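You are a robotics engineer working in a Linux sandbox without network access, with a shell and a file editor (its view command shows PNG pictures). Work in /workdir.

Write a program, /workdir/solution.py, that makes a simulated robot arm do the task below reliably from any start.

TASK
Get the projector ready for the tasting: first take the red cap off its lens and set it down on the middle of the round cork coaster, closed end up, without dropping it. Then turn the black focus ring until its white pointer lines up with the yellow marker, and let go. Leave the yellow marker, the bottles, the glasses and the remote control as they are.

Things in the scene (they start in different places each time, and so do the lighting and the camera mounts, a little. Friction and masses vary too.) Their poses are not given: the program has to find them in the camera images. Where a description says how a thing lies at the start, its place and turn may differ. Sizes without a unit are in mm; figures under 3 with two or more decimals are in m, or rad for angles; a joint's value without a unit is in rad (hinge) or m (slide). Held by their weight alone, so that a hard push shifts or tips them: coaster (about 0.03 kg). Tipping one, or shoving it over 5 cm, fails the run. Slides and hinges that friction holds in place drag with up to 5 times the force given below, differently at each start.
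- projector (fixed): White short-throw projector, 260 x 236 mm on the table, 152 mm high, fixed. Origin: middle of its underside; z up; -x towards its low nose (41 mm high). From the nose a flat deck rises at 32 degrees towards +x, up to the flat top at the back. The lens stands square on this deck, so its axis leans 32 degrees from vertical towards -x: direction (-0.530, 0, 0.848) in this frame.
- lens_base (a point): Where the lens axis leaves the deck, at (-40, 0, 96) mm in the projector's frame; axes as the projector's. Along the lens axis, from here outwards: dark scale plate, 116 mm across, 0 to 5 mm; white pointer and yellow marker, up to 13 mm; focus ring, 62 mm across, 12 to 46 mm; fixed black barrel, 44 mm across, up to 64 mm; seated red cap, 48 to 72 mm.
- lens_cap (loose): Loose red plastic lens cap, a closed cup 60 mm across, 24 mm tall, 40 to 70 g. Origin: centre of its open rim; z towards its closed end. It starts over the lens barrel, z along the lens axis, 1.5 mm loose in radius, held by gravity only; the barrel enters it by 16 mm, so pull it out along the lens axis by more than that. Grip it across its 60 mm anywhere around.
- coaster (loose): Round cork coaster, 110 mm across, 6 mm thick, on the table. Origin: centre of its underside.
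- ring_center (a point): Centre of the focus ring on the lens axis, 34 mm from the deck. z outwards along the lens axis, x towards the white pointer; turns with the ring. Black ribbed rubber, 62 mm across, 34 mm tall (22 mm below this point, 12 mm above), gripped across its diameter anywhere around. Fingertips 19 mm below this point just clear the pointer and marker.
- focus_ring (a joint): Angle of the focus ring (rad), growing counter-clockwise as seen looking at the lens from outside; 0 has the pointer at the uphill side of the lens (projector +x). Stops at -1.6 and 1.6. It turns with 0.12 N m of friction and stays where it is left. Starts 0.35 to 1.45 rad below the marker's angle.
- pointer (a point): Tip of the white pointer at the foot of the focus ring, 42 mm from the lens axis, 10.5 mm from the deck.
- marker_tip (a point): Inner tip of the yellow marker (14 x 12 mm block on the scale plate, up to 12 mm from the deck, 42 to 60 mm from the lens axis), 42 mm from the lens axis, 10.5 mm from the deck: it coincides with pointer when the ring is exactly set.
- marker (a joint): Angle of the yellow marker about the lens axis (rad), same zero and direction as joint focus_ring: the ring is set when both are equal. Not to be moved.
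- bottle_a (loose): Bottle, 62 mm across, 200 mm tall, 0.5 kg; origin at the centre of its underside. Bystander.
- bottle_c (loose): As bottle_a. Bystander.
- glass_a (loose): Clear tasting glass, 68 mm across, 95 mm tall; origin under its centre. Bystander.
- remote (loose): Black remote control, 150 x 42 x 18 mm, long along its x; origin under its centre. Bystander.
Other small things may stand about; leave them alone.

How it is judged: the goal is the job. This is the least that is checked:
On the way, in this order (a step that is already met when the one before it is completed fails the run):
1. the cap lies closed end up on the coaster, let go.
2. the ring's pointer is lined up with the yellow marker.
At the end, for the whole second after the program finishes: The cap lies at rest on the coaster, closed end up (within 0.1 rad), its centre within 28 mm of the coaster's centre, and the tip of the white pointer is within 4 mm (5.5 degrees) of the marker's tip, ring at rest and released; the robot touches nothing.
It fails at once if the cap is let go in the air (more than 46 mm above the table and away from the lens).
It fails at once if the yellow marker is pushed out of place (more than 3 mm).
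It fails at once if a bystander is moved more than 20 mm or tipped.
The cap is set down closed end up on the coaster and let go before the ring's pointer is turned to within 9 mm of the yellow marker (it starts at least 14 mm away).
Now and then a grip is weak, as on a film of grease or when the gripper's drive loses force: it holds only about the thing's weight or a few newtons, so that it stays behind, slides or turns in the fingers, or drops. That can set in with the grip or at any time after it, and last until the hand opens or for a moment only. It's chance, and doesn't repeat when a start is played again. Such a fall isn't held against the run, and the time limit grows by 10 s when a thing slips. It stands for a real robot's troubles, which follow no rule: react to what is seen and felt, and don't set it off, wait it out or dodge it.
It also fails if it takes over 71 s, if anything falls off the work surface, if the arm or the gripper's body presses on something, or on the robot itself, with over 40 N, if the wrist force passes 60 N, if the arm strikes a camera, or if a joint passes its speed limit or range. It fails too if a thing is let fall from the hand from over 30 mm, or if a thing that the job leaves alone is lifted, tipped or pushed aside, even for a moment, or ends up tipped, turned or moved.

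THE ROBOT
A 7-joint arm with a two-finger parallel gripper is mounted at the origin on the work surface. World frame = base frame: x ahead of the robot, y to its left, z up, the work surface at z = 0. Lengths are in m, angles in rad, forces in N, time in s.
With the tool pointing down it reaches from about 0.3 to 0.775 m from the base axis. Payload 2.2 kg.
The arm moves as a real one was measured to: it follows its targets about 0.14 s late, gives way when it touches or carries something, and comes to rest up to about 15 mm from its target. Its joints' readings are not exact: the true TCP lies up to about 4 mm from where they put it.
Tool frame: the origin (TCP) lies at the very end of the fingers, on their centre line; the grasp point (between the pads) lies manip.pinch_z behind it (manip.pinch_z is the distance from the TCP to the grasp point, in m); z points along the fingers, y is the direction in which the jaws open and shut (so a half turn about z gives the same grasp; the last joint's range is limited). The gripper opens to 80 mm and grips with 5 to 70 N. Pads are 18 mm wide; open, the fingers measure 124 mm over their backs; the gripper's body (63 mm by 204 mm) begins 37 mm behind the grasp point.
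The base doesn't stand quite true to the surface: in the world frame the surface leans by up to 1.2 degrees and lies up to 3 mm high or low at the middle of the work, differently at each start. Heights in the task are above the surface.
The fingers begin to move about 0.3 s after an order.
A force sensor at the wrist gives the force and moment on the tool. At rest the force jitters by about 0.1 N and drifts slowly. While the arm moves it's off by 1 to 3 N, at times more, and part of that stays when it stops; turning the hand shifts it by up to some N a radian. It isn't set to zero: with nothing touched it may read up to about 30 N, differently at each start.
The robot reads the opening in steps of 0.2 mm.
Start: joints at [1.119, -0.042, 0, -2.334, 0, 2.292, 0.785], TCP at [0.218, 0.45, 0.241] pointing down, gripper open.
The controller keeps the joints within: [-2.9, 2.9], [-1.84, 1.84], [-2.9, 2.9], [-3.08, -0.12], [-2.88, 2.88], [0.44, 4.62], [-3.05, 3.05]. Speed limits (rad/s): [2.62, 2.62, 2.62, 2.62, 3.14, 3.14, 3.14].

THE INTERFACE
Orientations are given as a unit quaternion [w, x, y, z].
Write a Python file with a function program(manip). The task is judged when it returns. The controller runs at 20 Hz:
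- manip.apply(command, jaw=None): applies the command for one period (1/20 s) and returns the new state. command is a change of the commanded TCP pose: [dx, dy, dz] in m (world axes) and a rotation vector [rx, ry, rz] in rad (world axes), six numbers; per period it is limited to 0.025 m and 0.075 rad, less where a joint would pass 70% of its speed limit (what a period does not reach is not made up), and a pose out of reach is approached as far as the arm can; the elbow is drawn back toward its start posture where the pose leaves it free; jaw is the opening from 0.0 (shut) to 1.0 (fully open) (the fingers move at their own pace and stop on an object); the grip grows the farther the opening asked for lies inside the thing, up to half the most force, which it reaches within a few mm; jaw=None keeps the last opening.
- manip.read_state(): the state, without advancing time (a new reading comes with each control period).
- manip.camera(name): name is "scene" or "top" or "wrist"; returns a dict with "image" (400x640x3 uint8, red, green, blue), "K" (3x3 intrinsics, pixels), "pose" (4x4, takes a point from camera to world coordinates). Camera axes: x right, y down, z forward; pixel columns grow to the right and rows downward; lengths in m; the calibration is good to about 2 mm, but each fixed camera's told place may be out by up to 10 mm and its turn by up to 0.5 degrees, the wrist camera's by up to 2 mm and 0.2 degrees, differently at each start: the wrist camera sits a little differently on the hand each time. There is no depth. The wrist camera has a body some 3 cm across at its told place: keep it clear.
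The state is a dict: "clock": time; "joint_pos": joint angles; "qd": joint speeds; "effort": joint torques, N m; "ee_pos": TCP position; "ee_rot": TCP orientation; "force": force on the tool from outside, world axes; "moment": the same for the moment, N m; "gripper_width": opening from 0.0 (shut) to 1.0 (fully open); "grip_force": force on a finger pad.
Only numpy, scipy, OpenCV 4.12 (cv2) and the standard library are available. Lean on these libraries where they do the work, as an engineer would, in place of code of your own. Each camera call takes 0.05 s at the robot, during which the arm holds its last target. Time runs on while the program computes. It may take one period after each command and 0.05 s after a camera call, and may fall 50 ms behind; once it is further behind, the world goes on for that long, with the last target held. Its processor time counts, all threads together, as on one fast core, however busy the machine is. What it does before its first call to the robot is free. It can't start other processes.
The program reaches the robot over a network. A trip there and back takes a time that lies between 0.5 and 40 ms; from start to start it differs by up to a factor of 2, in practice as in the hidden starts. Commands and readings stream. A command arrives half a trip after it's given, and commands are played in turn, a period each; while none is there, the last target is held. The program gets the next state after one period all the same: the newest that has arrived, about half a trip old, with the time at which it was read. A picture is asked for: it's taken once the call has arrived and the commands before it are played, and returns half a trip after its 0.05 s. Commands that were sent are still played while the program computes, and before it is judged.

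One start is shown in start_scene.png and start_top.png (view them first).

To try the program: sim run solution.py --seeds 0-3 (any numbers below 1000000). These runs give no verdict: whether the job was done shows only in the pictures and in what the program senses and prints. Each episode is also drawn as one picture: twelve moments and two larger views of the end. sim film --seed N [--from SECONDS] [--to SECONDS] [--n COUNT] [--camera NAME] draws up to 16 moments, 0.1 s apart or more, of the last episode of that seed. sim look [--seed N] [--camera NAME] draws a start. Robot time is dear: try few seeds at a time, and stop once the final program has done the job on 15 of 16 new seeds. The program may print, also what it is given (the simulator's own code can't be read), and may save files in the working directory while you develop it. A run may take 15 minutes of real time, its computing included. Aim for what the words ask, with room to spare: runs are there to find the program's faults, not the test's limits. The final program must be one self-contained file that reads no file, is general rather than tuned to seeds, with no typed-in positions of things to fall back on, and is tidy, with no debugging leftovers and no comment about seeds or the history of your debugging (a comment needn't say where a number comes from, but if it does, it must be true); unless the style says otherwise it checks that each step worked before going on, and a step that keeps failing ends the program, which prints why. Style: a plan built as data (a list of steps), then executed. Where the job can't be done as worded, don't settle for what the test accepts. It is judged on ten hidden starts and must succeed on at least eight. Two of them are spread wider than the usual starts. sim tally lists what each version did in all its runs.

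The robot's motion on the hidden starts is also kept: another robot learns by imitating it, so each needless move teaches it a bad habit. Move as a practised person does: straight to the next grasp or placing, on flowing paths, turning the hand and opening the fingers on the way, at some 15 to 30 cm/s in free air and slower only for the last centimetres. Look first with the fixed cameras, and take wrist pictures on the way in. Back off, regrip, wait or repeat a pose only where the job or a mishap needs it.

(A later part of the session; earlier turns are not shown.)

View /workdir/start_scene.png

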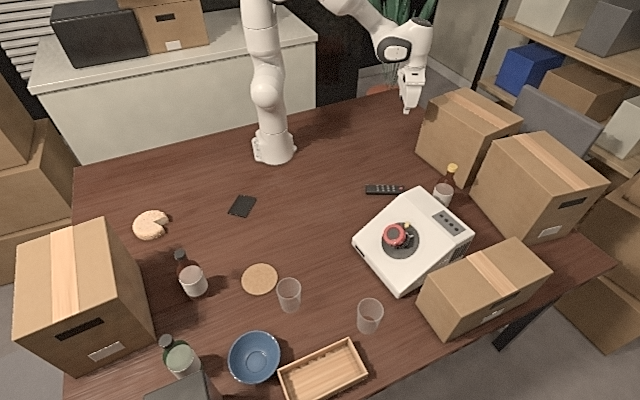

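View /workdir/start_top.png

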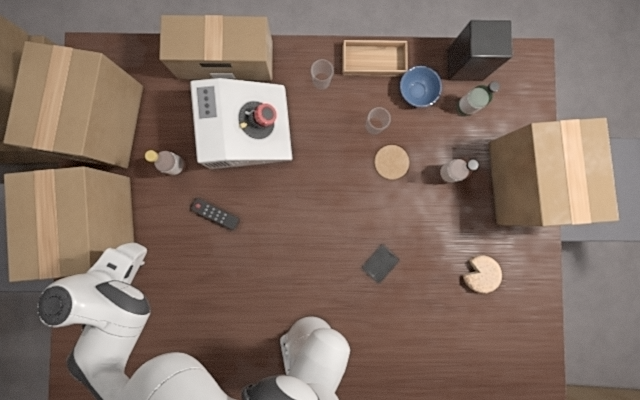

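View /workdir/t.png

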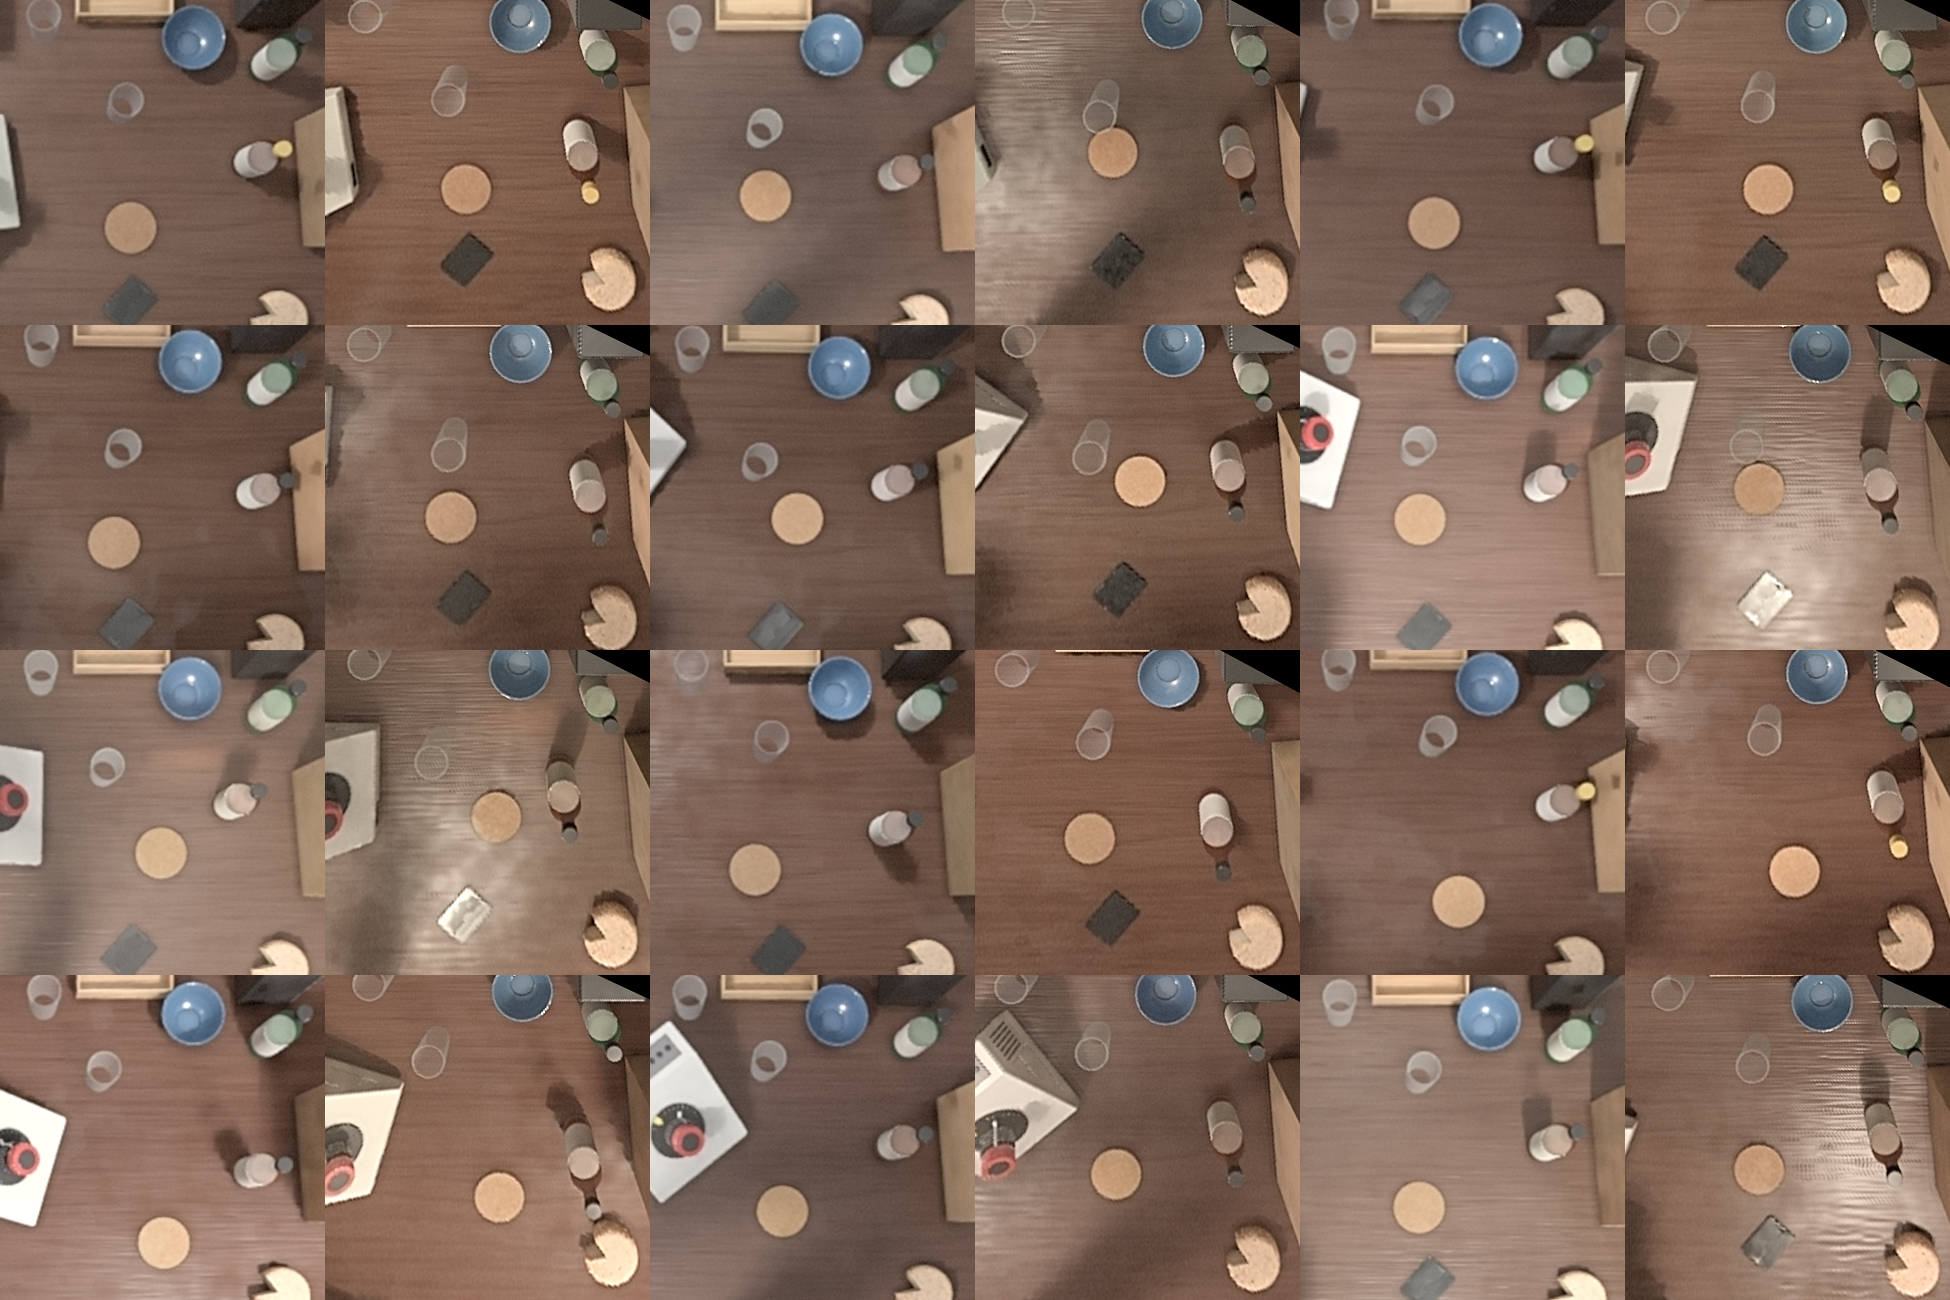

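```bash
cd /workdir; cat > vis.py <<'E'
import cv2
import numpy as np
from scipy.optimize import least_squares
from scipy.spatial.transform import Rotation

cv2.setNumThreads(1)
UP = np.array([0.0, 0.0, 1.0])
LEAN = np.radians(32.0)
LENS_BASE_Z = 0.096
PLATE_R, PLATE_H = 0.058, 0.005
CAP_R, CAP_H, CAP_SEAT = 0.030, 0.024, 0.048
CAP_DISC_R=0.018
COASTER_R, COASTER_H = 0.055, 0.006
GLASS_R, GLASS_H = 0.034, 0.095

def unit(v):
    return v / np.linalg.norm(v, axis=-1, keepdims=True)
def turn(axis, angle):
    return Rotation.from_rotvec(np.asarray(axis, float) * angle).as_matrix()
def spokes(angles):
    return np.stack([np.cos(angles), np.sin(angles), np.zeros_like(angles)], -1)
def around(n):
    return spokes(np.arange(n) * 2 * np.pi / n)
def lens_axes(yaw, lean=LEAN):
    return Rotation.from_euler("ZY", [yaw, -lean]).as_matrix()

class View:
    def __init__(self, shot):
        self.rgb = shot["image"].astype(np.float32)
        self.K, self.R, self.eye = shot["K"], shot["pose"][:3, :3], shot["pose"][:3, 3]
    def project(self, points):
        q = (points - self.eye) @ (self.R @ self.K.T)
        return q[..., :2] / np.maximum(q[..., 2:], 1e-6)
    def on_plane(self, pixels, origin, normal=UP):
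        pixels=np.asarray(pixels,float)
        rays = np.concatenate([pixels, np.ones_like(pixels[..., :1])], -1) @ (self.R @ np.linalg.inv(self.K)).T
        return self.eye + rays * ((origin - self.eye) @ normal / (rays @ normal))[..., None]
    def at_pixels(self, pixels):
        return cv2.remap(self.rgb, pixels.astype(np.float32), None, cv2.INTER_LINEAR)
    def at(self, points):
        return self.at_pixels(self.project(points))

def brightness(c): return c @ np.float32([1/3,1/3,1/3])
def redness(c):
    r, g, b = c[..., 0], c[..., 1], c[..., 2]
    return (r - g - np.abs(g - b)) / (r + 20)
def corkness(c): return c[...,0]+c[...,1]*.5-c[...,2]*1.2

def red_blobs(view):
    mask = (redness(view.rgb) > 0.33).astype(np.uint8)
    mask=cv2.morphologyEx(mask,cv2.MORPH_CLOSE,np.ones((3,3),np.uint8))
    cs,_=cv2.findContours(mask,cv2.RETR_EXTERNAL,cv2.CHAIN_APPROX_SIMPLE)
    return sorted([cv2.convexHull(c) for c in cs if len(c)>4],key=cv2.contourArea,reverse=True)

def find_edges(view, points, outward, channel, reach):
    px = view.project(points)
    n = unit(view.project(points + 1e-3 * outward) - px)
    offs = np.arange(-reach - 1.5, reach + 1.6, 0.5)
    prof = channel(view.at_pixels(px[:, None] + offs[:, None] * n[:, None]))
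    prof = cv2.GaussianBlur(prof,(5,1),1.0)
    drop = prof[:, :-4] - prof[:, 4:]
    k = 1 + drop[:, 1:-1].argmax(1)
    i = np.arange(len(k))
    a, b, c = drop[i, k - 1], drop[i, k], drop[i, k + 1]
    shift = offs[k + 2] + 0.5 * np.clip(0.5 * (a - c) / np.minimum(a - 2 * b + c, -1e-6), -1, 1)
    return px + shift[:, None] * n, n, b
E
cat > v2.py <<'E'
from vis import *
import pickle,glob,time
np.set_printoptions(precision=4,suppress=True)
for f in sorted(glob.glob('data/st*')):
  d=pickle.load(open(f,'rb'))
  for n in ('top','scene'):
    t=time.process_time()
    v=View(d[n]);b=red_blobs(v)
    m=cv2.moments(b[0]);px=np.array([m['m10'],m['m01']])/m['m00']
    c=v.on_plane(px,UP*(LENS_BASE_Z+.06*np.cos(LEAN)))
    best=[]
    for yaw in np.arange(0,2*np.pi,.05):
        R=lens_axes(yaw);o=c-.055*R[:,2];s=around(32)@R.T
        q=brightness(v.at(o+np.array([.052,.064])[:,None,None]*s))
        best.append(((q[1]-q[0]).mean(),yaw))
    sc,yaw=max(best)
    print(n,[cv2.contourArea(x) for x in b[:3]],c-.06*lens_axes(yaw)[:,2],round(sc),np.degrees(yaw).round(),round(time.process_time()-t,3))
E
python3 v2.py
```

```text
top [285.5] [0.5045 0.1211 0.096 ] 111 95.0 0.019
scene [255.5, 5.5, 3.0] [0.5077 0.1184 0.096 ] 127 109.0 0.014
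top [348.5] [0.5011 0.1908 0.096 ] 109 115.0 0.013
scene [71.5, 1.0] [0.5307 0.1427 0.096 ] 24 160.0 0.012
top [336.0] [0.6064 0.1586 0.096 ] 116 72.0 0.012
scene [99.5] [0.5831 0.1641 0.096 ] 102 117.0 0.012
top [366.0] [0.6012 0.1646 0.096 ] 121 83.0 0.011
scene [4.0] [0.695  0.9445 0.096 ] 2 332.0 0.012
top [364.0] [0.5895 0.1191 0.096 ] 125 57.0 0.011
scene [216.5] [0.5923 0.1129 0.096 ] 122 57.0 0.012
top [294.5] [0.6303 0.0485 0.096 ] 130 77.0 0.011
scene [21.5] [0.6144 0.0462 0.096 ] 85 120.0 0.011
top [85.0] [0.5444 0.0701 0.096 ] 31 89.0 0.011
scene [14.0, 2.0] [0.5437 0.0596 0.096 ] 88 132.0 0.011
top [374.5, 3.0] [0.4561 0.218  0.096 ] 115 60.0 0.011
scene [169.0, 1.0] [0.449  0.2332 0.096 ] 104 63.0 0.012
top [297.0] [0.5376 0.1906 0.096 ] 111 83.0 0.011
scene [106.5, 4.0, 4.0] [0.518  0.1804 0.096 ] 90 126.0 0.011
top [204.0] [0.4871 0.0398 0.096 ] 114 77.0 0.011
Traceback (most recent call last):
  File "/workdir/v2.py", line 9, in <module>
    m=cv2.moments(b[0]);px=np.array([m['m10'],m['m01']])/m['m00']
                  ~^^^
IndexError: list index out of range
```

```bash
cd /workdir; cat > v2.py <<'E'
from vis import *
import pickle,glob,time
L=[]
for f in sorted(glob.glob('data/st*')):
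  d=pickle.load(open(f,'rb'))
  for n in ('top','scene'):
    v=View(d[n]);r=redness(v.rgb)
    g=cv2.GaussianBlur(r,(0,0),3);y,x=np.unravel_index(g.argmax(),g.shape)
    g2=cv2.GaussianBlur(r,(0,0),1)
    yy,xx=np.unravel_index(g2.argmax(),g.shape)
    print(n,(x,y),v.rgb[yy,xx],g2.max().round(2),np.percentile(r,[50,90,99]).round(2))
    L.append(np.clip(r*500,0,255).astype('u1'))
cv2.imwrite('t.png',np.vstack([np.hstack(L[i:i+3]) for i in range(6,21,3)]))
E
python3 v2.py
```

View /workdir/t.png

```text
top (np.int64(282), np.int64(173)) [186.  91.  88.] 0.44 [0.01 0.1  0.11]
scene (np.int64(356), np.int64(196)) [202. 100.  93.] 0.41 [0.01 0.11 0.13]
top (np.int64(254), np.int64(177)) [215. 100.  98.] 0.45 [0.03 0.08 0.1 ]
scene (np.int64(371), np.int64(199)) [44.  1.  0.] 0.43 [0.04 0.08 0.11]
top (np.int64(261), np.int64(152)) [175.  86.  84.] 0.43 [0.02 0.1  0.12]
scene (np.int64(380), np.int64(207)) [181.  93.  85.] 0.39 [0.02 0.1  0.12]
top (np.int64(256), np.int64(148)) [195.  92.  90.] 0.45 [0.04 0.1  0.12]
scene (np.int64(378), np.int64(213)) [199. 120. 112.] 0.31 [0.04 0.1  0.12]
top (np.int64(270), np.int64(152)) [211. 112. 109.] 0.41 [0.01 0.11 0.12]
scene (np.int64(363), np.int64(210)) [176.  80.  74.] 0.42 [0.   0.1  0.12]
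top (np.int64(307), np.int64(141)) [238. 119. 116.] 0.43 [0.01 0.1  0.11]
scene (np.int64(346), np.int64(241)) [149.  79.  71.] 0.34 [0.02 0.09 0.12]
top (np.int64(294), np.int64(168)) [165.  88.  84.] 0.37 [0.01 0.07 0.09]
scene (np.int64(340), np.int64(215)) [134.  71.  63.] 0.34 [0.   0.07 0.09]
top (np.int64(243), np.int64(195)) [197.  95.  93.] 0.44 [0.02 0.12 0.13]
scene (np.int64(371), np.int64(170)) [217. 109. 102.] 0.42 [0.01 0.13 0.14]
top (np.int64(252), np.int64(176)) [195. 104. 100.] 0.4 [0.02 0.13 0.15]
scene (np.int64(366), np.int64(198)) [120.  54.  48.] 0.37 [0.03 0.14 0.16]
top (np.int64(299), np.int64(186)) [236. 134. 131.] 0.38 [0.04 0.13 0.15]
scene (np.int64(331), np.int64(204)) [173.  98.  85.] 0.28 [0.03 0.12 0.14]
top (np.int64(316), np.int64(164)) [203. 122. 119.] 0.35 [0.03 0.11 0.12]
scene (np.int64(314), np.int64(206)) [161.  81.  72.] 0.35 [0.04 0.11 0.13]
top (np.int64(254), np.int64(206)) [158.  81.  78.] 0.39 [0.01 0.07 0.09]
scene (np.int64(362), np.int64(178)) [149.  80.  72.] 0.36 [0.04 0.1  0.13]
```

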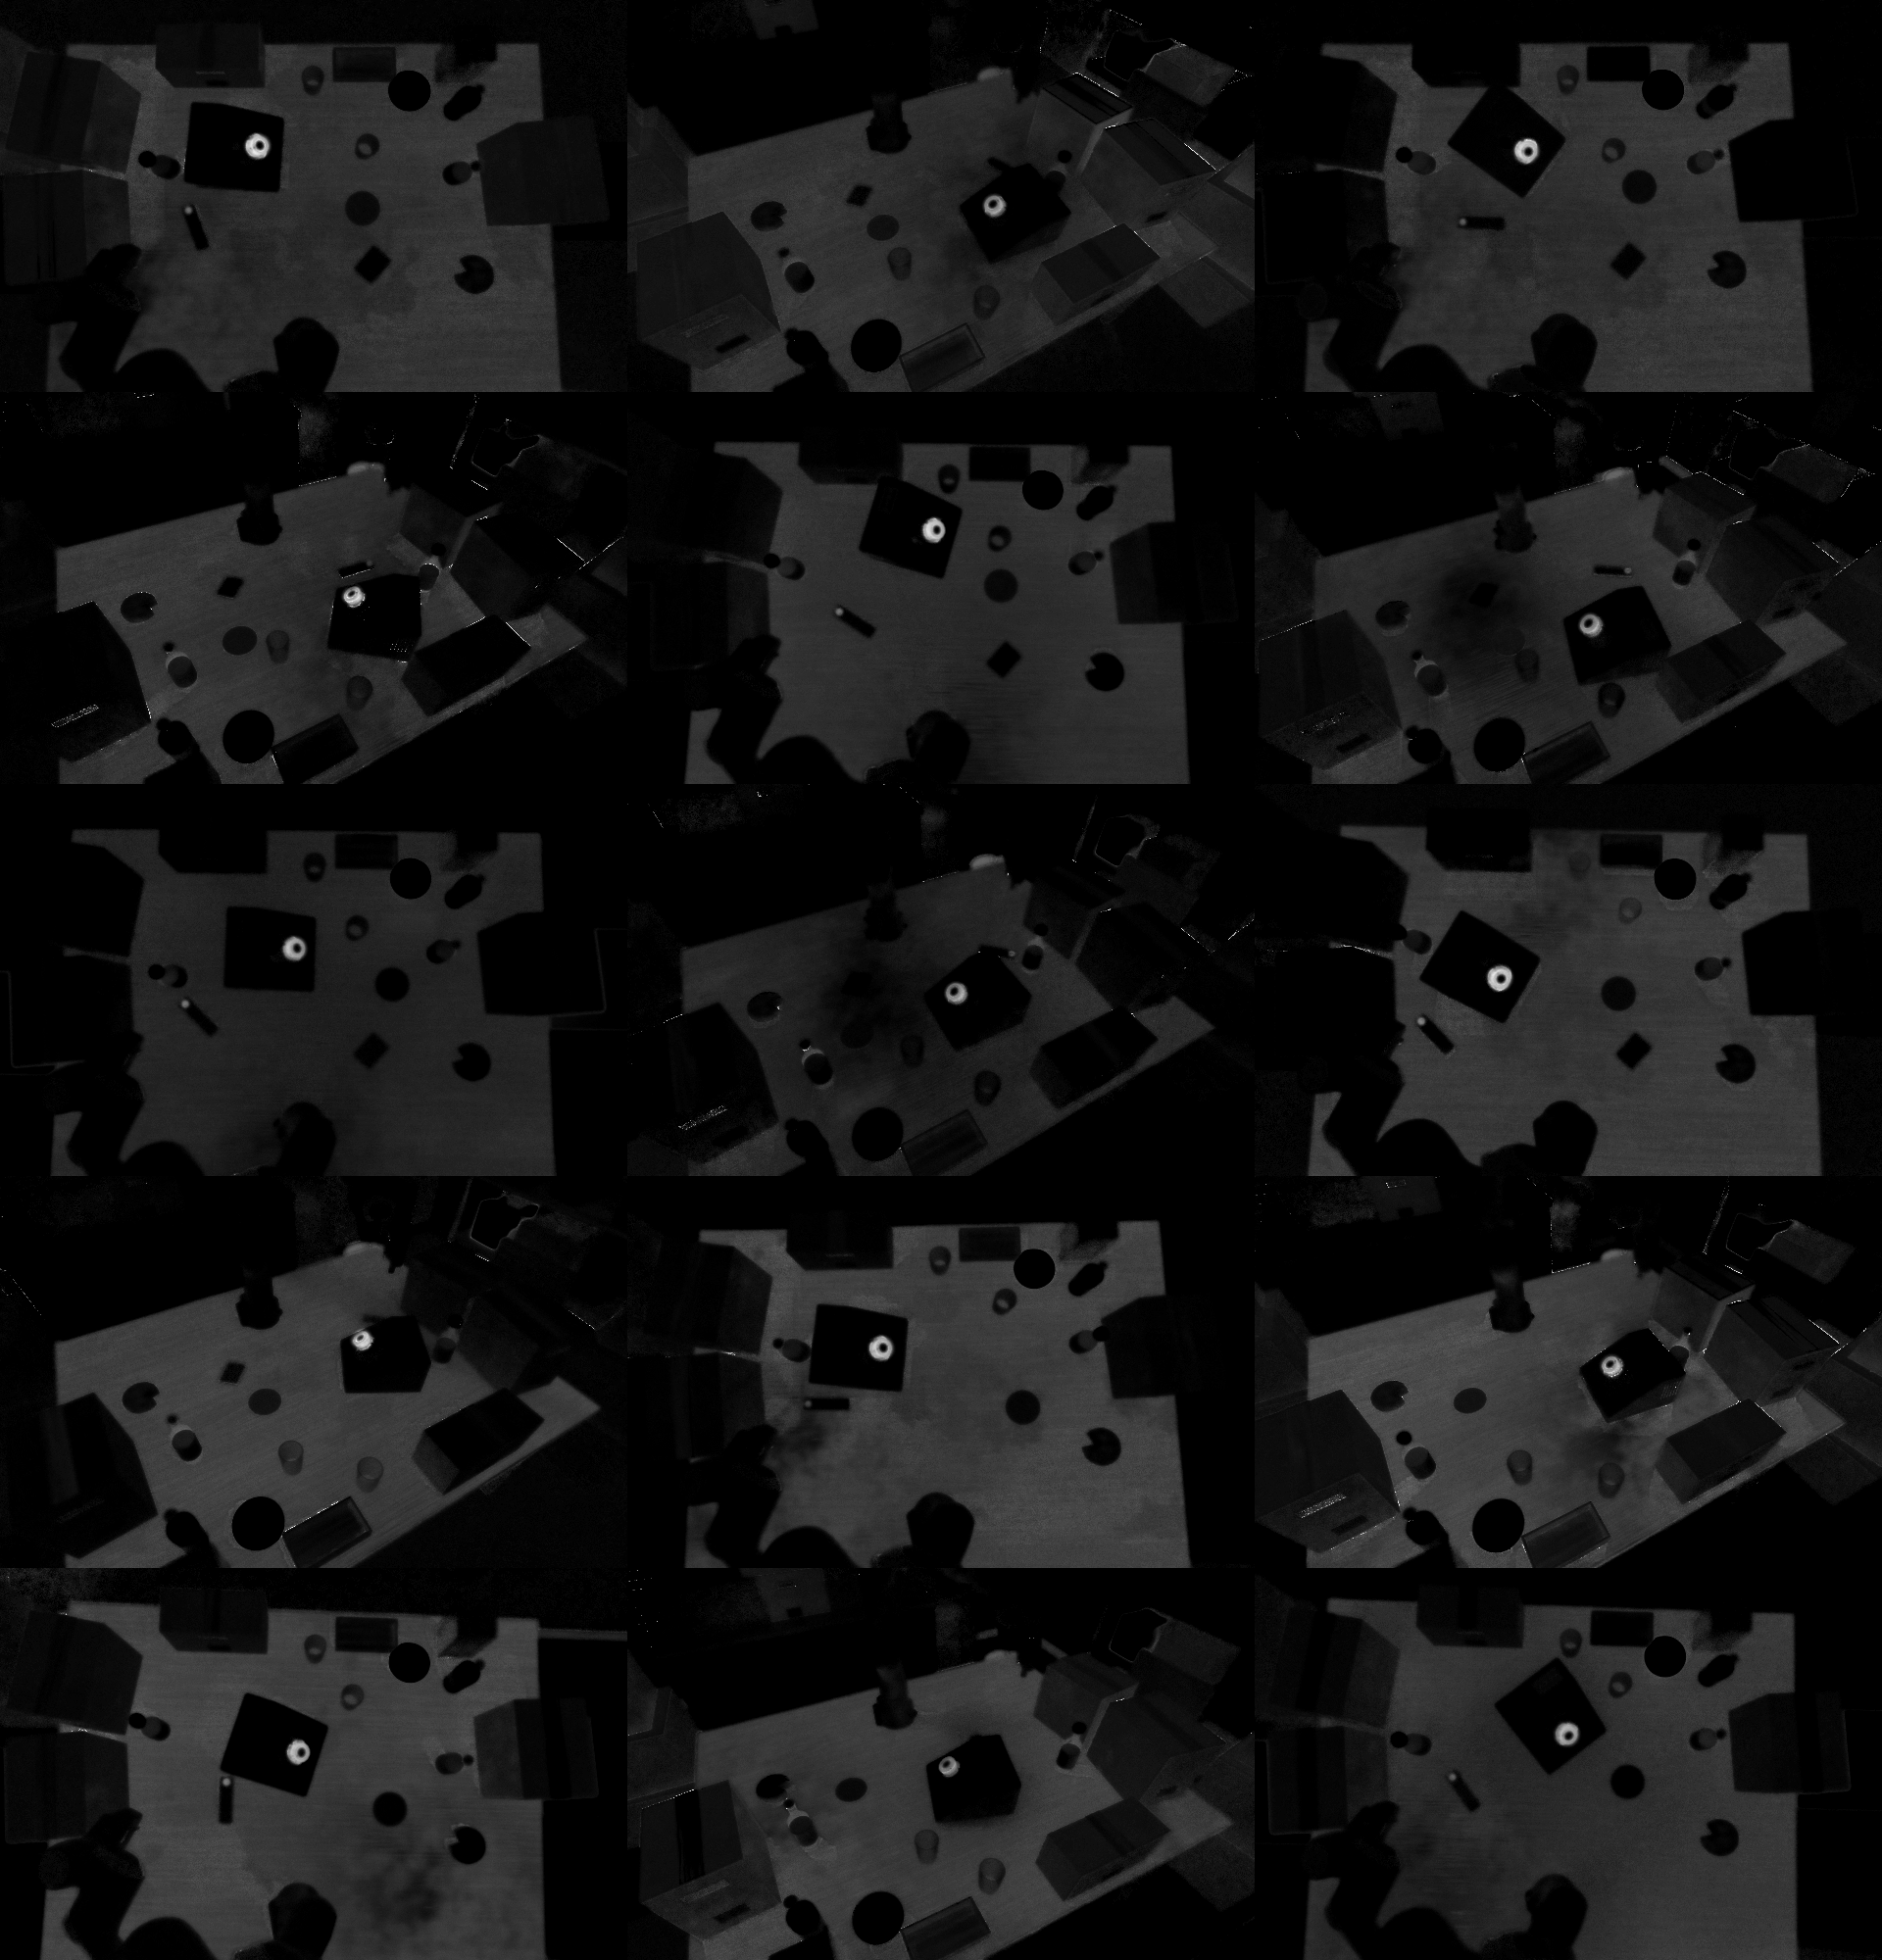

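```bash
cd /workdir; sed -i 's/> 0.33/> 0.22/' vis.py; cat >> vis.py <<'E'

def centroid(c):
    m=cv2.moments(c); return np.array([m['m10'],m['m01']])/m['m00']

def rough_lens(view, blob):
    c=view.on_plane(centroid(blob),UP*(LENS_BASE_Z+.06*np.cos(LEAN)))
    yaws=np.arange(0,2*np.pi,.04)
    R=Rotation.from_euler("ZY",np.c_[yaws,0*yaws-LEAN]).as_matrix()
    s=around(32)@R.transpose(0,2,1); o=(c-.055*R[:,:,2])[:,None]
    score=(brightness(view.at(o+.063*s))-brightness(view.at(o+.053*s))).mean(1)
    k=score.argmax()
    return np.r_[c-.06*R[k,:,2],yaws[k],LEAN],score[k]

def table_map(view,z,xs,ys):
    X,Y=np.meshgrid(xs,ys,indexing='ij')
    return view.at(np.stack([X,Y,X*0+z],-1))

def disc_steps(img,r,gap,n):
    pad=int(r+gap)+2
    big=cv2.copyMakeBorder(img,pad,pad,pad,pad,cv2.BORDER_REPLICATE)
    h,w=img.shape
    def sh(v):
        i,j=np.rint(v).astype(int)+pad
        return big[i:i+h,j:j+w]
    return np.stack([sh((r-gap)*s)-sh((r+gap)*s) for s in around(n)[:,:2]])
E
cat > v2.py <<'E'
from vis import *
import pickle,glob,time
from scipy.ndimage import maximum_filter
np.set_printoptions(precision=3,suppress=True)
L=[]
def peaks(s,xs,ys,n):
    m=(s==cv2.dilate(s,np.ones((15,15),'u1')));i,j=np.nonzero(m);k=np.argsort(-s[i,j])[:n]
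    return np.c_[xs[i[k]],ys[j[k]],s[i[k],j[k]]]
for f in sorted(glob.glob('data/st*')):
  d=pickle.load(open(f,'rb'))
  for n in ('top','scene'):
    v=View(d[n]);print(n,rough_lens(v,red_blobs(v)[0]))
  v=View(d['top']);t=time.process_time()
  g=.004;xs=np.arange(.15,.85,g);ys=np.arange(-.65,.65,g)
  m=table_map(v,.006,xs,ys);c=cv2.GaussianBlur(corkness(m),(0,0),.7)
  s=np.sort(disc_steps(c,COASTER_R/g,2,24),0)[1]
  print(peaks(s,xs,ys,3).ravel(),time.process_time()-t)
  m=table_map(v,.095,xs,ys);c=cv2.GaussianBlur(np.log(m[...,2]+10),(0,0),.6)
  s=np.sort(disc_steps(c,.033/g,1.3,16),0)[3:10].mean(0)
  im=np.ascontiguousarray(m[...,::-1].astype('u1'))
  for x,y,sc in peaks(s,xs,ys,12):
    if sc>.04:
      p=(int((y-ys[0])/g),int((x-xs[0])/g));cv2.circle(im,p,9,(0,255,0));cv2.putText(im,'%d'%(sc*100),(p[0]+9,p[1]),0,.35,(0,255,255))
  L.append(cv2.resize(im,None,fx=2,fy=2))
cv2.imwrite('t.png',np.vstack([np.hstack(L[i:i+3]) for i in range(0,12,3)]))
E
python3 v2.py
```

View /workdir/t.png

```text
top (array([0.504, 0.12 , 0.096, 1.64 , 0.559]), np.float32(110.26907))
scene (array([0.506, 0.12 , 0.096, 1.84 , 0.559]), np.float32(123.32129))
[ 0.398 -0.226 35.335  0.21  -0.55   5.859  0.39   0.442  2.532] 0.021444570999999968
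top (array([0.501, 0.19 , 0.096, 2.   , 0.559]), np.float32(106.73587))
scene (array([0.52 , 0.169, 0.096, 2.   , 0.559]), np.float32(89.9082))
[ 0.466 -0.194 56.023  0.51   0.494  1.757  0.342  0.502  1.439] 0.015504348999999973
top (array([0.606, 0.158, 0.096, 1.24 , 0.559]), np.float32(111.78975))
scene (array([0.592, 0.164, 0.096, 1.4  , 0.559]), np.float32(111.13723))
[ 0.41  -0.234 46.643  0.214 -0.542  7.298  0.75   0.37   1.245] 0.013814900000000074
top (array([0.602, 0.164, 0.096, 1.44 , 0.559]), np.float32(115.915924))
scene (array([0.579, 0.17 , 0.096, 1.44 , 0.559]), np.float32(83.03529))
[ 0.422 -0.186 40.492  0.21  -0.546  8.492  0.426  0.294  1.803] 0.014305824000000023
top (array([0.59 , 0.118, 0.096, 0.92 , 0.559]), np.float32(116.28639))
scene (array([0.589, 0.115, 0.096, 1.04 , 0.559]), np.float32(129.0547))
[ 0.474 -0.262 53.257  0.206 -0.102  0.97   0.358  0.39   0.905] 0.01274188800000009
top (array([0.631, 0.047, 0.096, 1.28 , 0.559]), np.float32(125.379524))
scene (array([0.623, 0.044, 0.096, 1.36 , 0.559]), np.float32(95.08922))
[ 0.47  -0.202 42.895  0.394  0.23   1.513  0.682 -0.546  1.148] 0.012568209000000108
top (array([0.543, 0.058, 0.096, 1.6  , 0.559]), np.float32(95.26624))
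scene (array([0.546, 0.059, 0.096, 1.64 , 0.559]), np.float32(80.222305))
[ 0.446 -0.29  40.065  0.642 -0.338  2.296  0.49   0.326  0.422] 0.015309518000000022
top (array([0.457, 0.219, 0.096, 1.08 , 0.559]), np.float32(114.041626))
scene (array([0.447, 0.233, 0.096, 1.08 , 0.559]), np.float32(93.31401))
[ 0.418 -0.17  37.301  0.214 -0.546  6.336  0.77  -0.146  0.562] 0.013814747000000072
top (array([0.538, 0.188, 0.096, 1.44 , 0.559]), np.float32(111.58177))
scene (array([0.523, 0.187, 0.096, 1.6  , 0.559]), np.float32(116.932755))
[ 0.346 -0.286 55.007  0.206 -0.546  6.894  0.286 -0.126  0.731] 0.014698574999999936
top (array([0.488, 0.037, 0.096, 1.24 , 0.559]), np.float32(119.967705))
scene (array([0.503, 0.035, 0.096, 1.44 , 0.559]), np.float32(99.98106))
[ 0.31  -0.298 46.737  0.302  0.306  1.177  0.618 -0.478  0.747] 0.014581149000000071
top (array([ 0.539, -0.004,  0.096,  0.72 ,  0.559]), np.float32(107.09158))
scene (array([0.543, 0.003, 0.096, 0.72 , 0.559]), np.float32(80.349686))
[ 0.378 -0.226 48.965  0.414  0.438  2.076  0.602  0.466  0.75 ] 0.012048214000000002
top (array([0.426, 0.194, 0.096, 1.16 , 0.559]), np.float32(126.26139))
scene (array([0.429, 0.185, 0.096, 1.6  , 0.559]), np.float32(77.58521))
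[ 0.39  -0.202 42.321  0.33   0.558  1.188  0.518  0.274  1.159] 0.012638178
```

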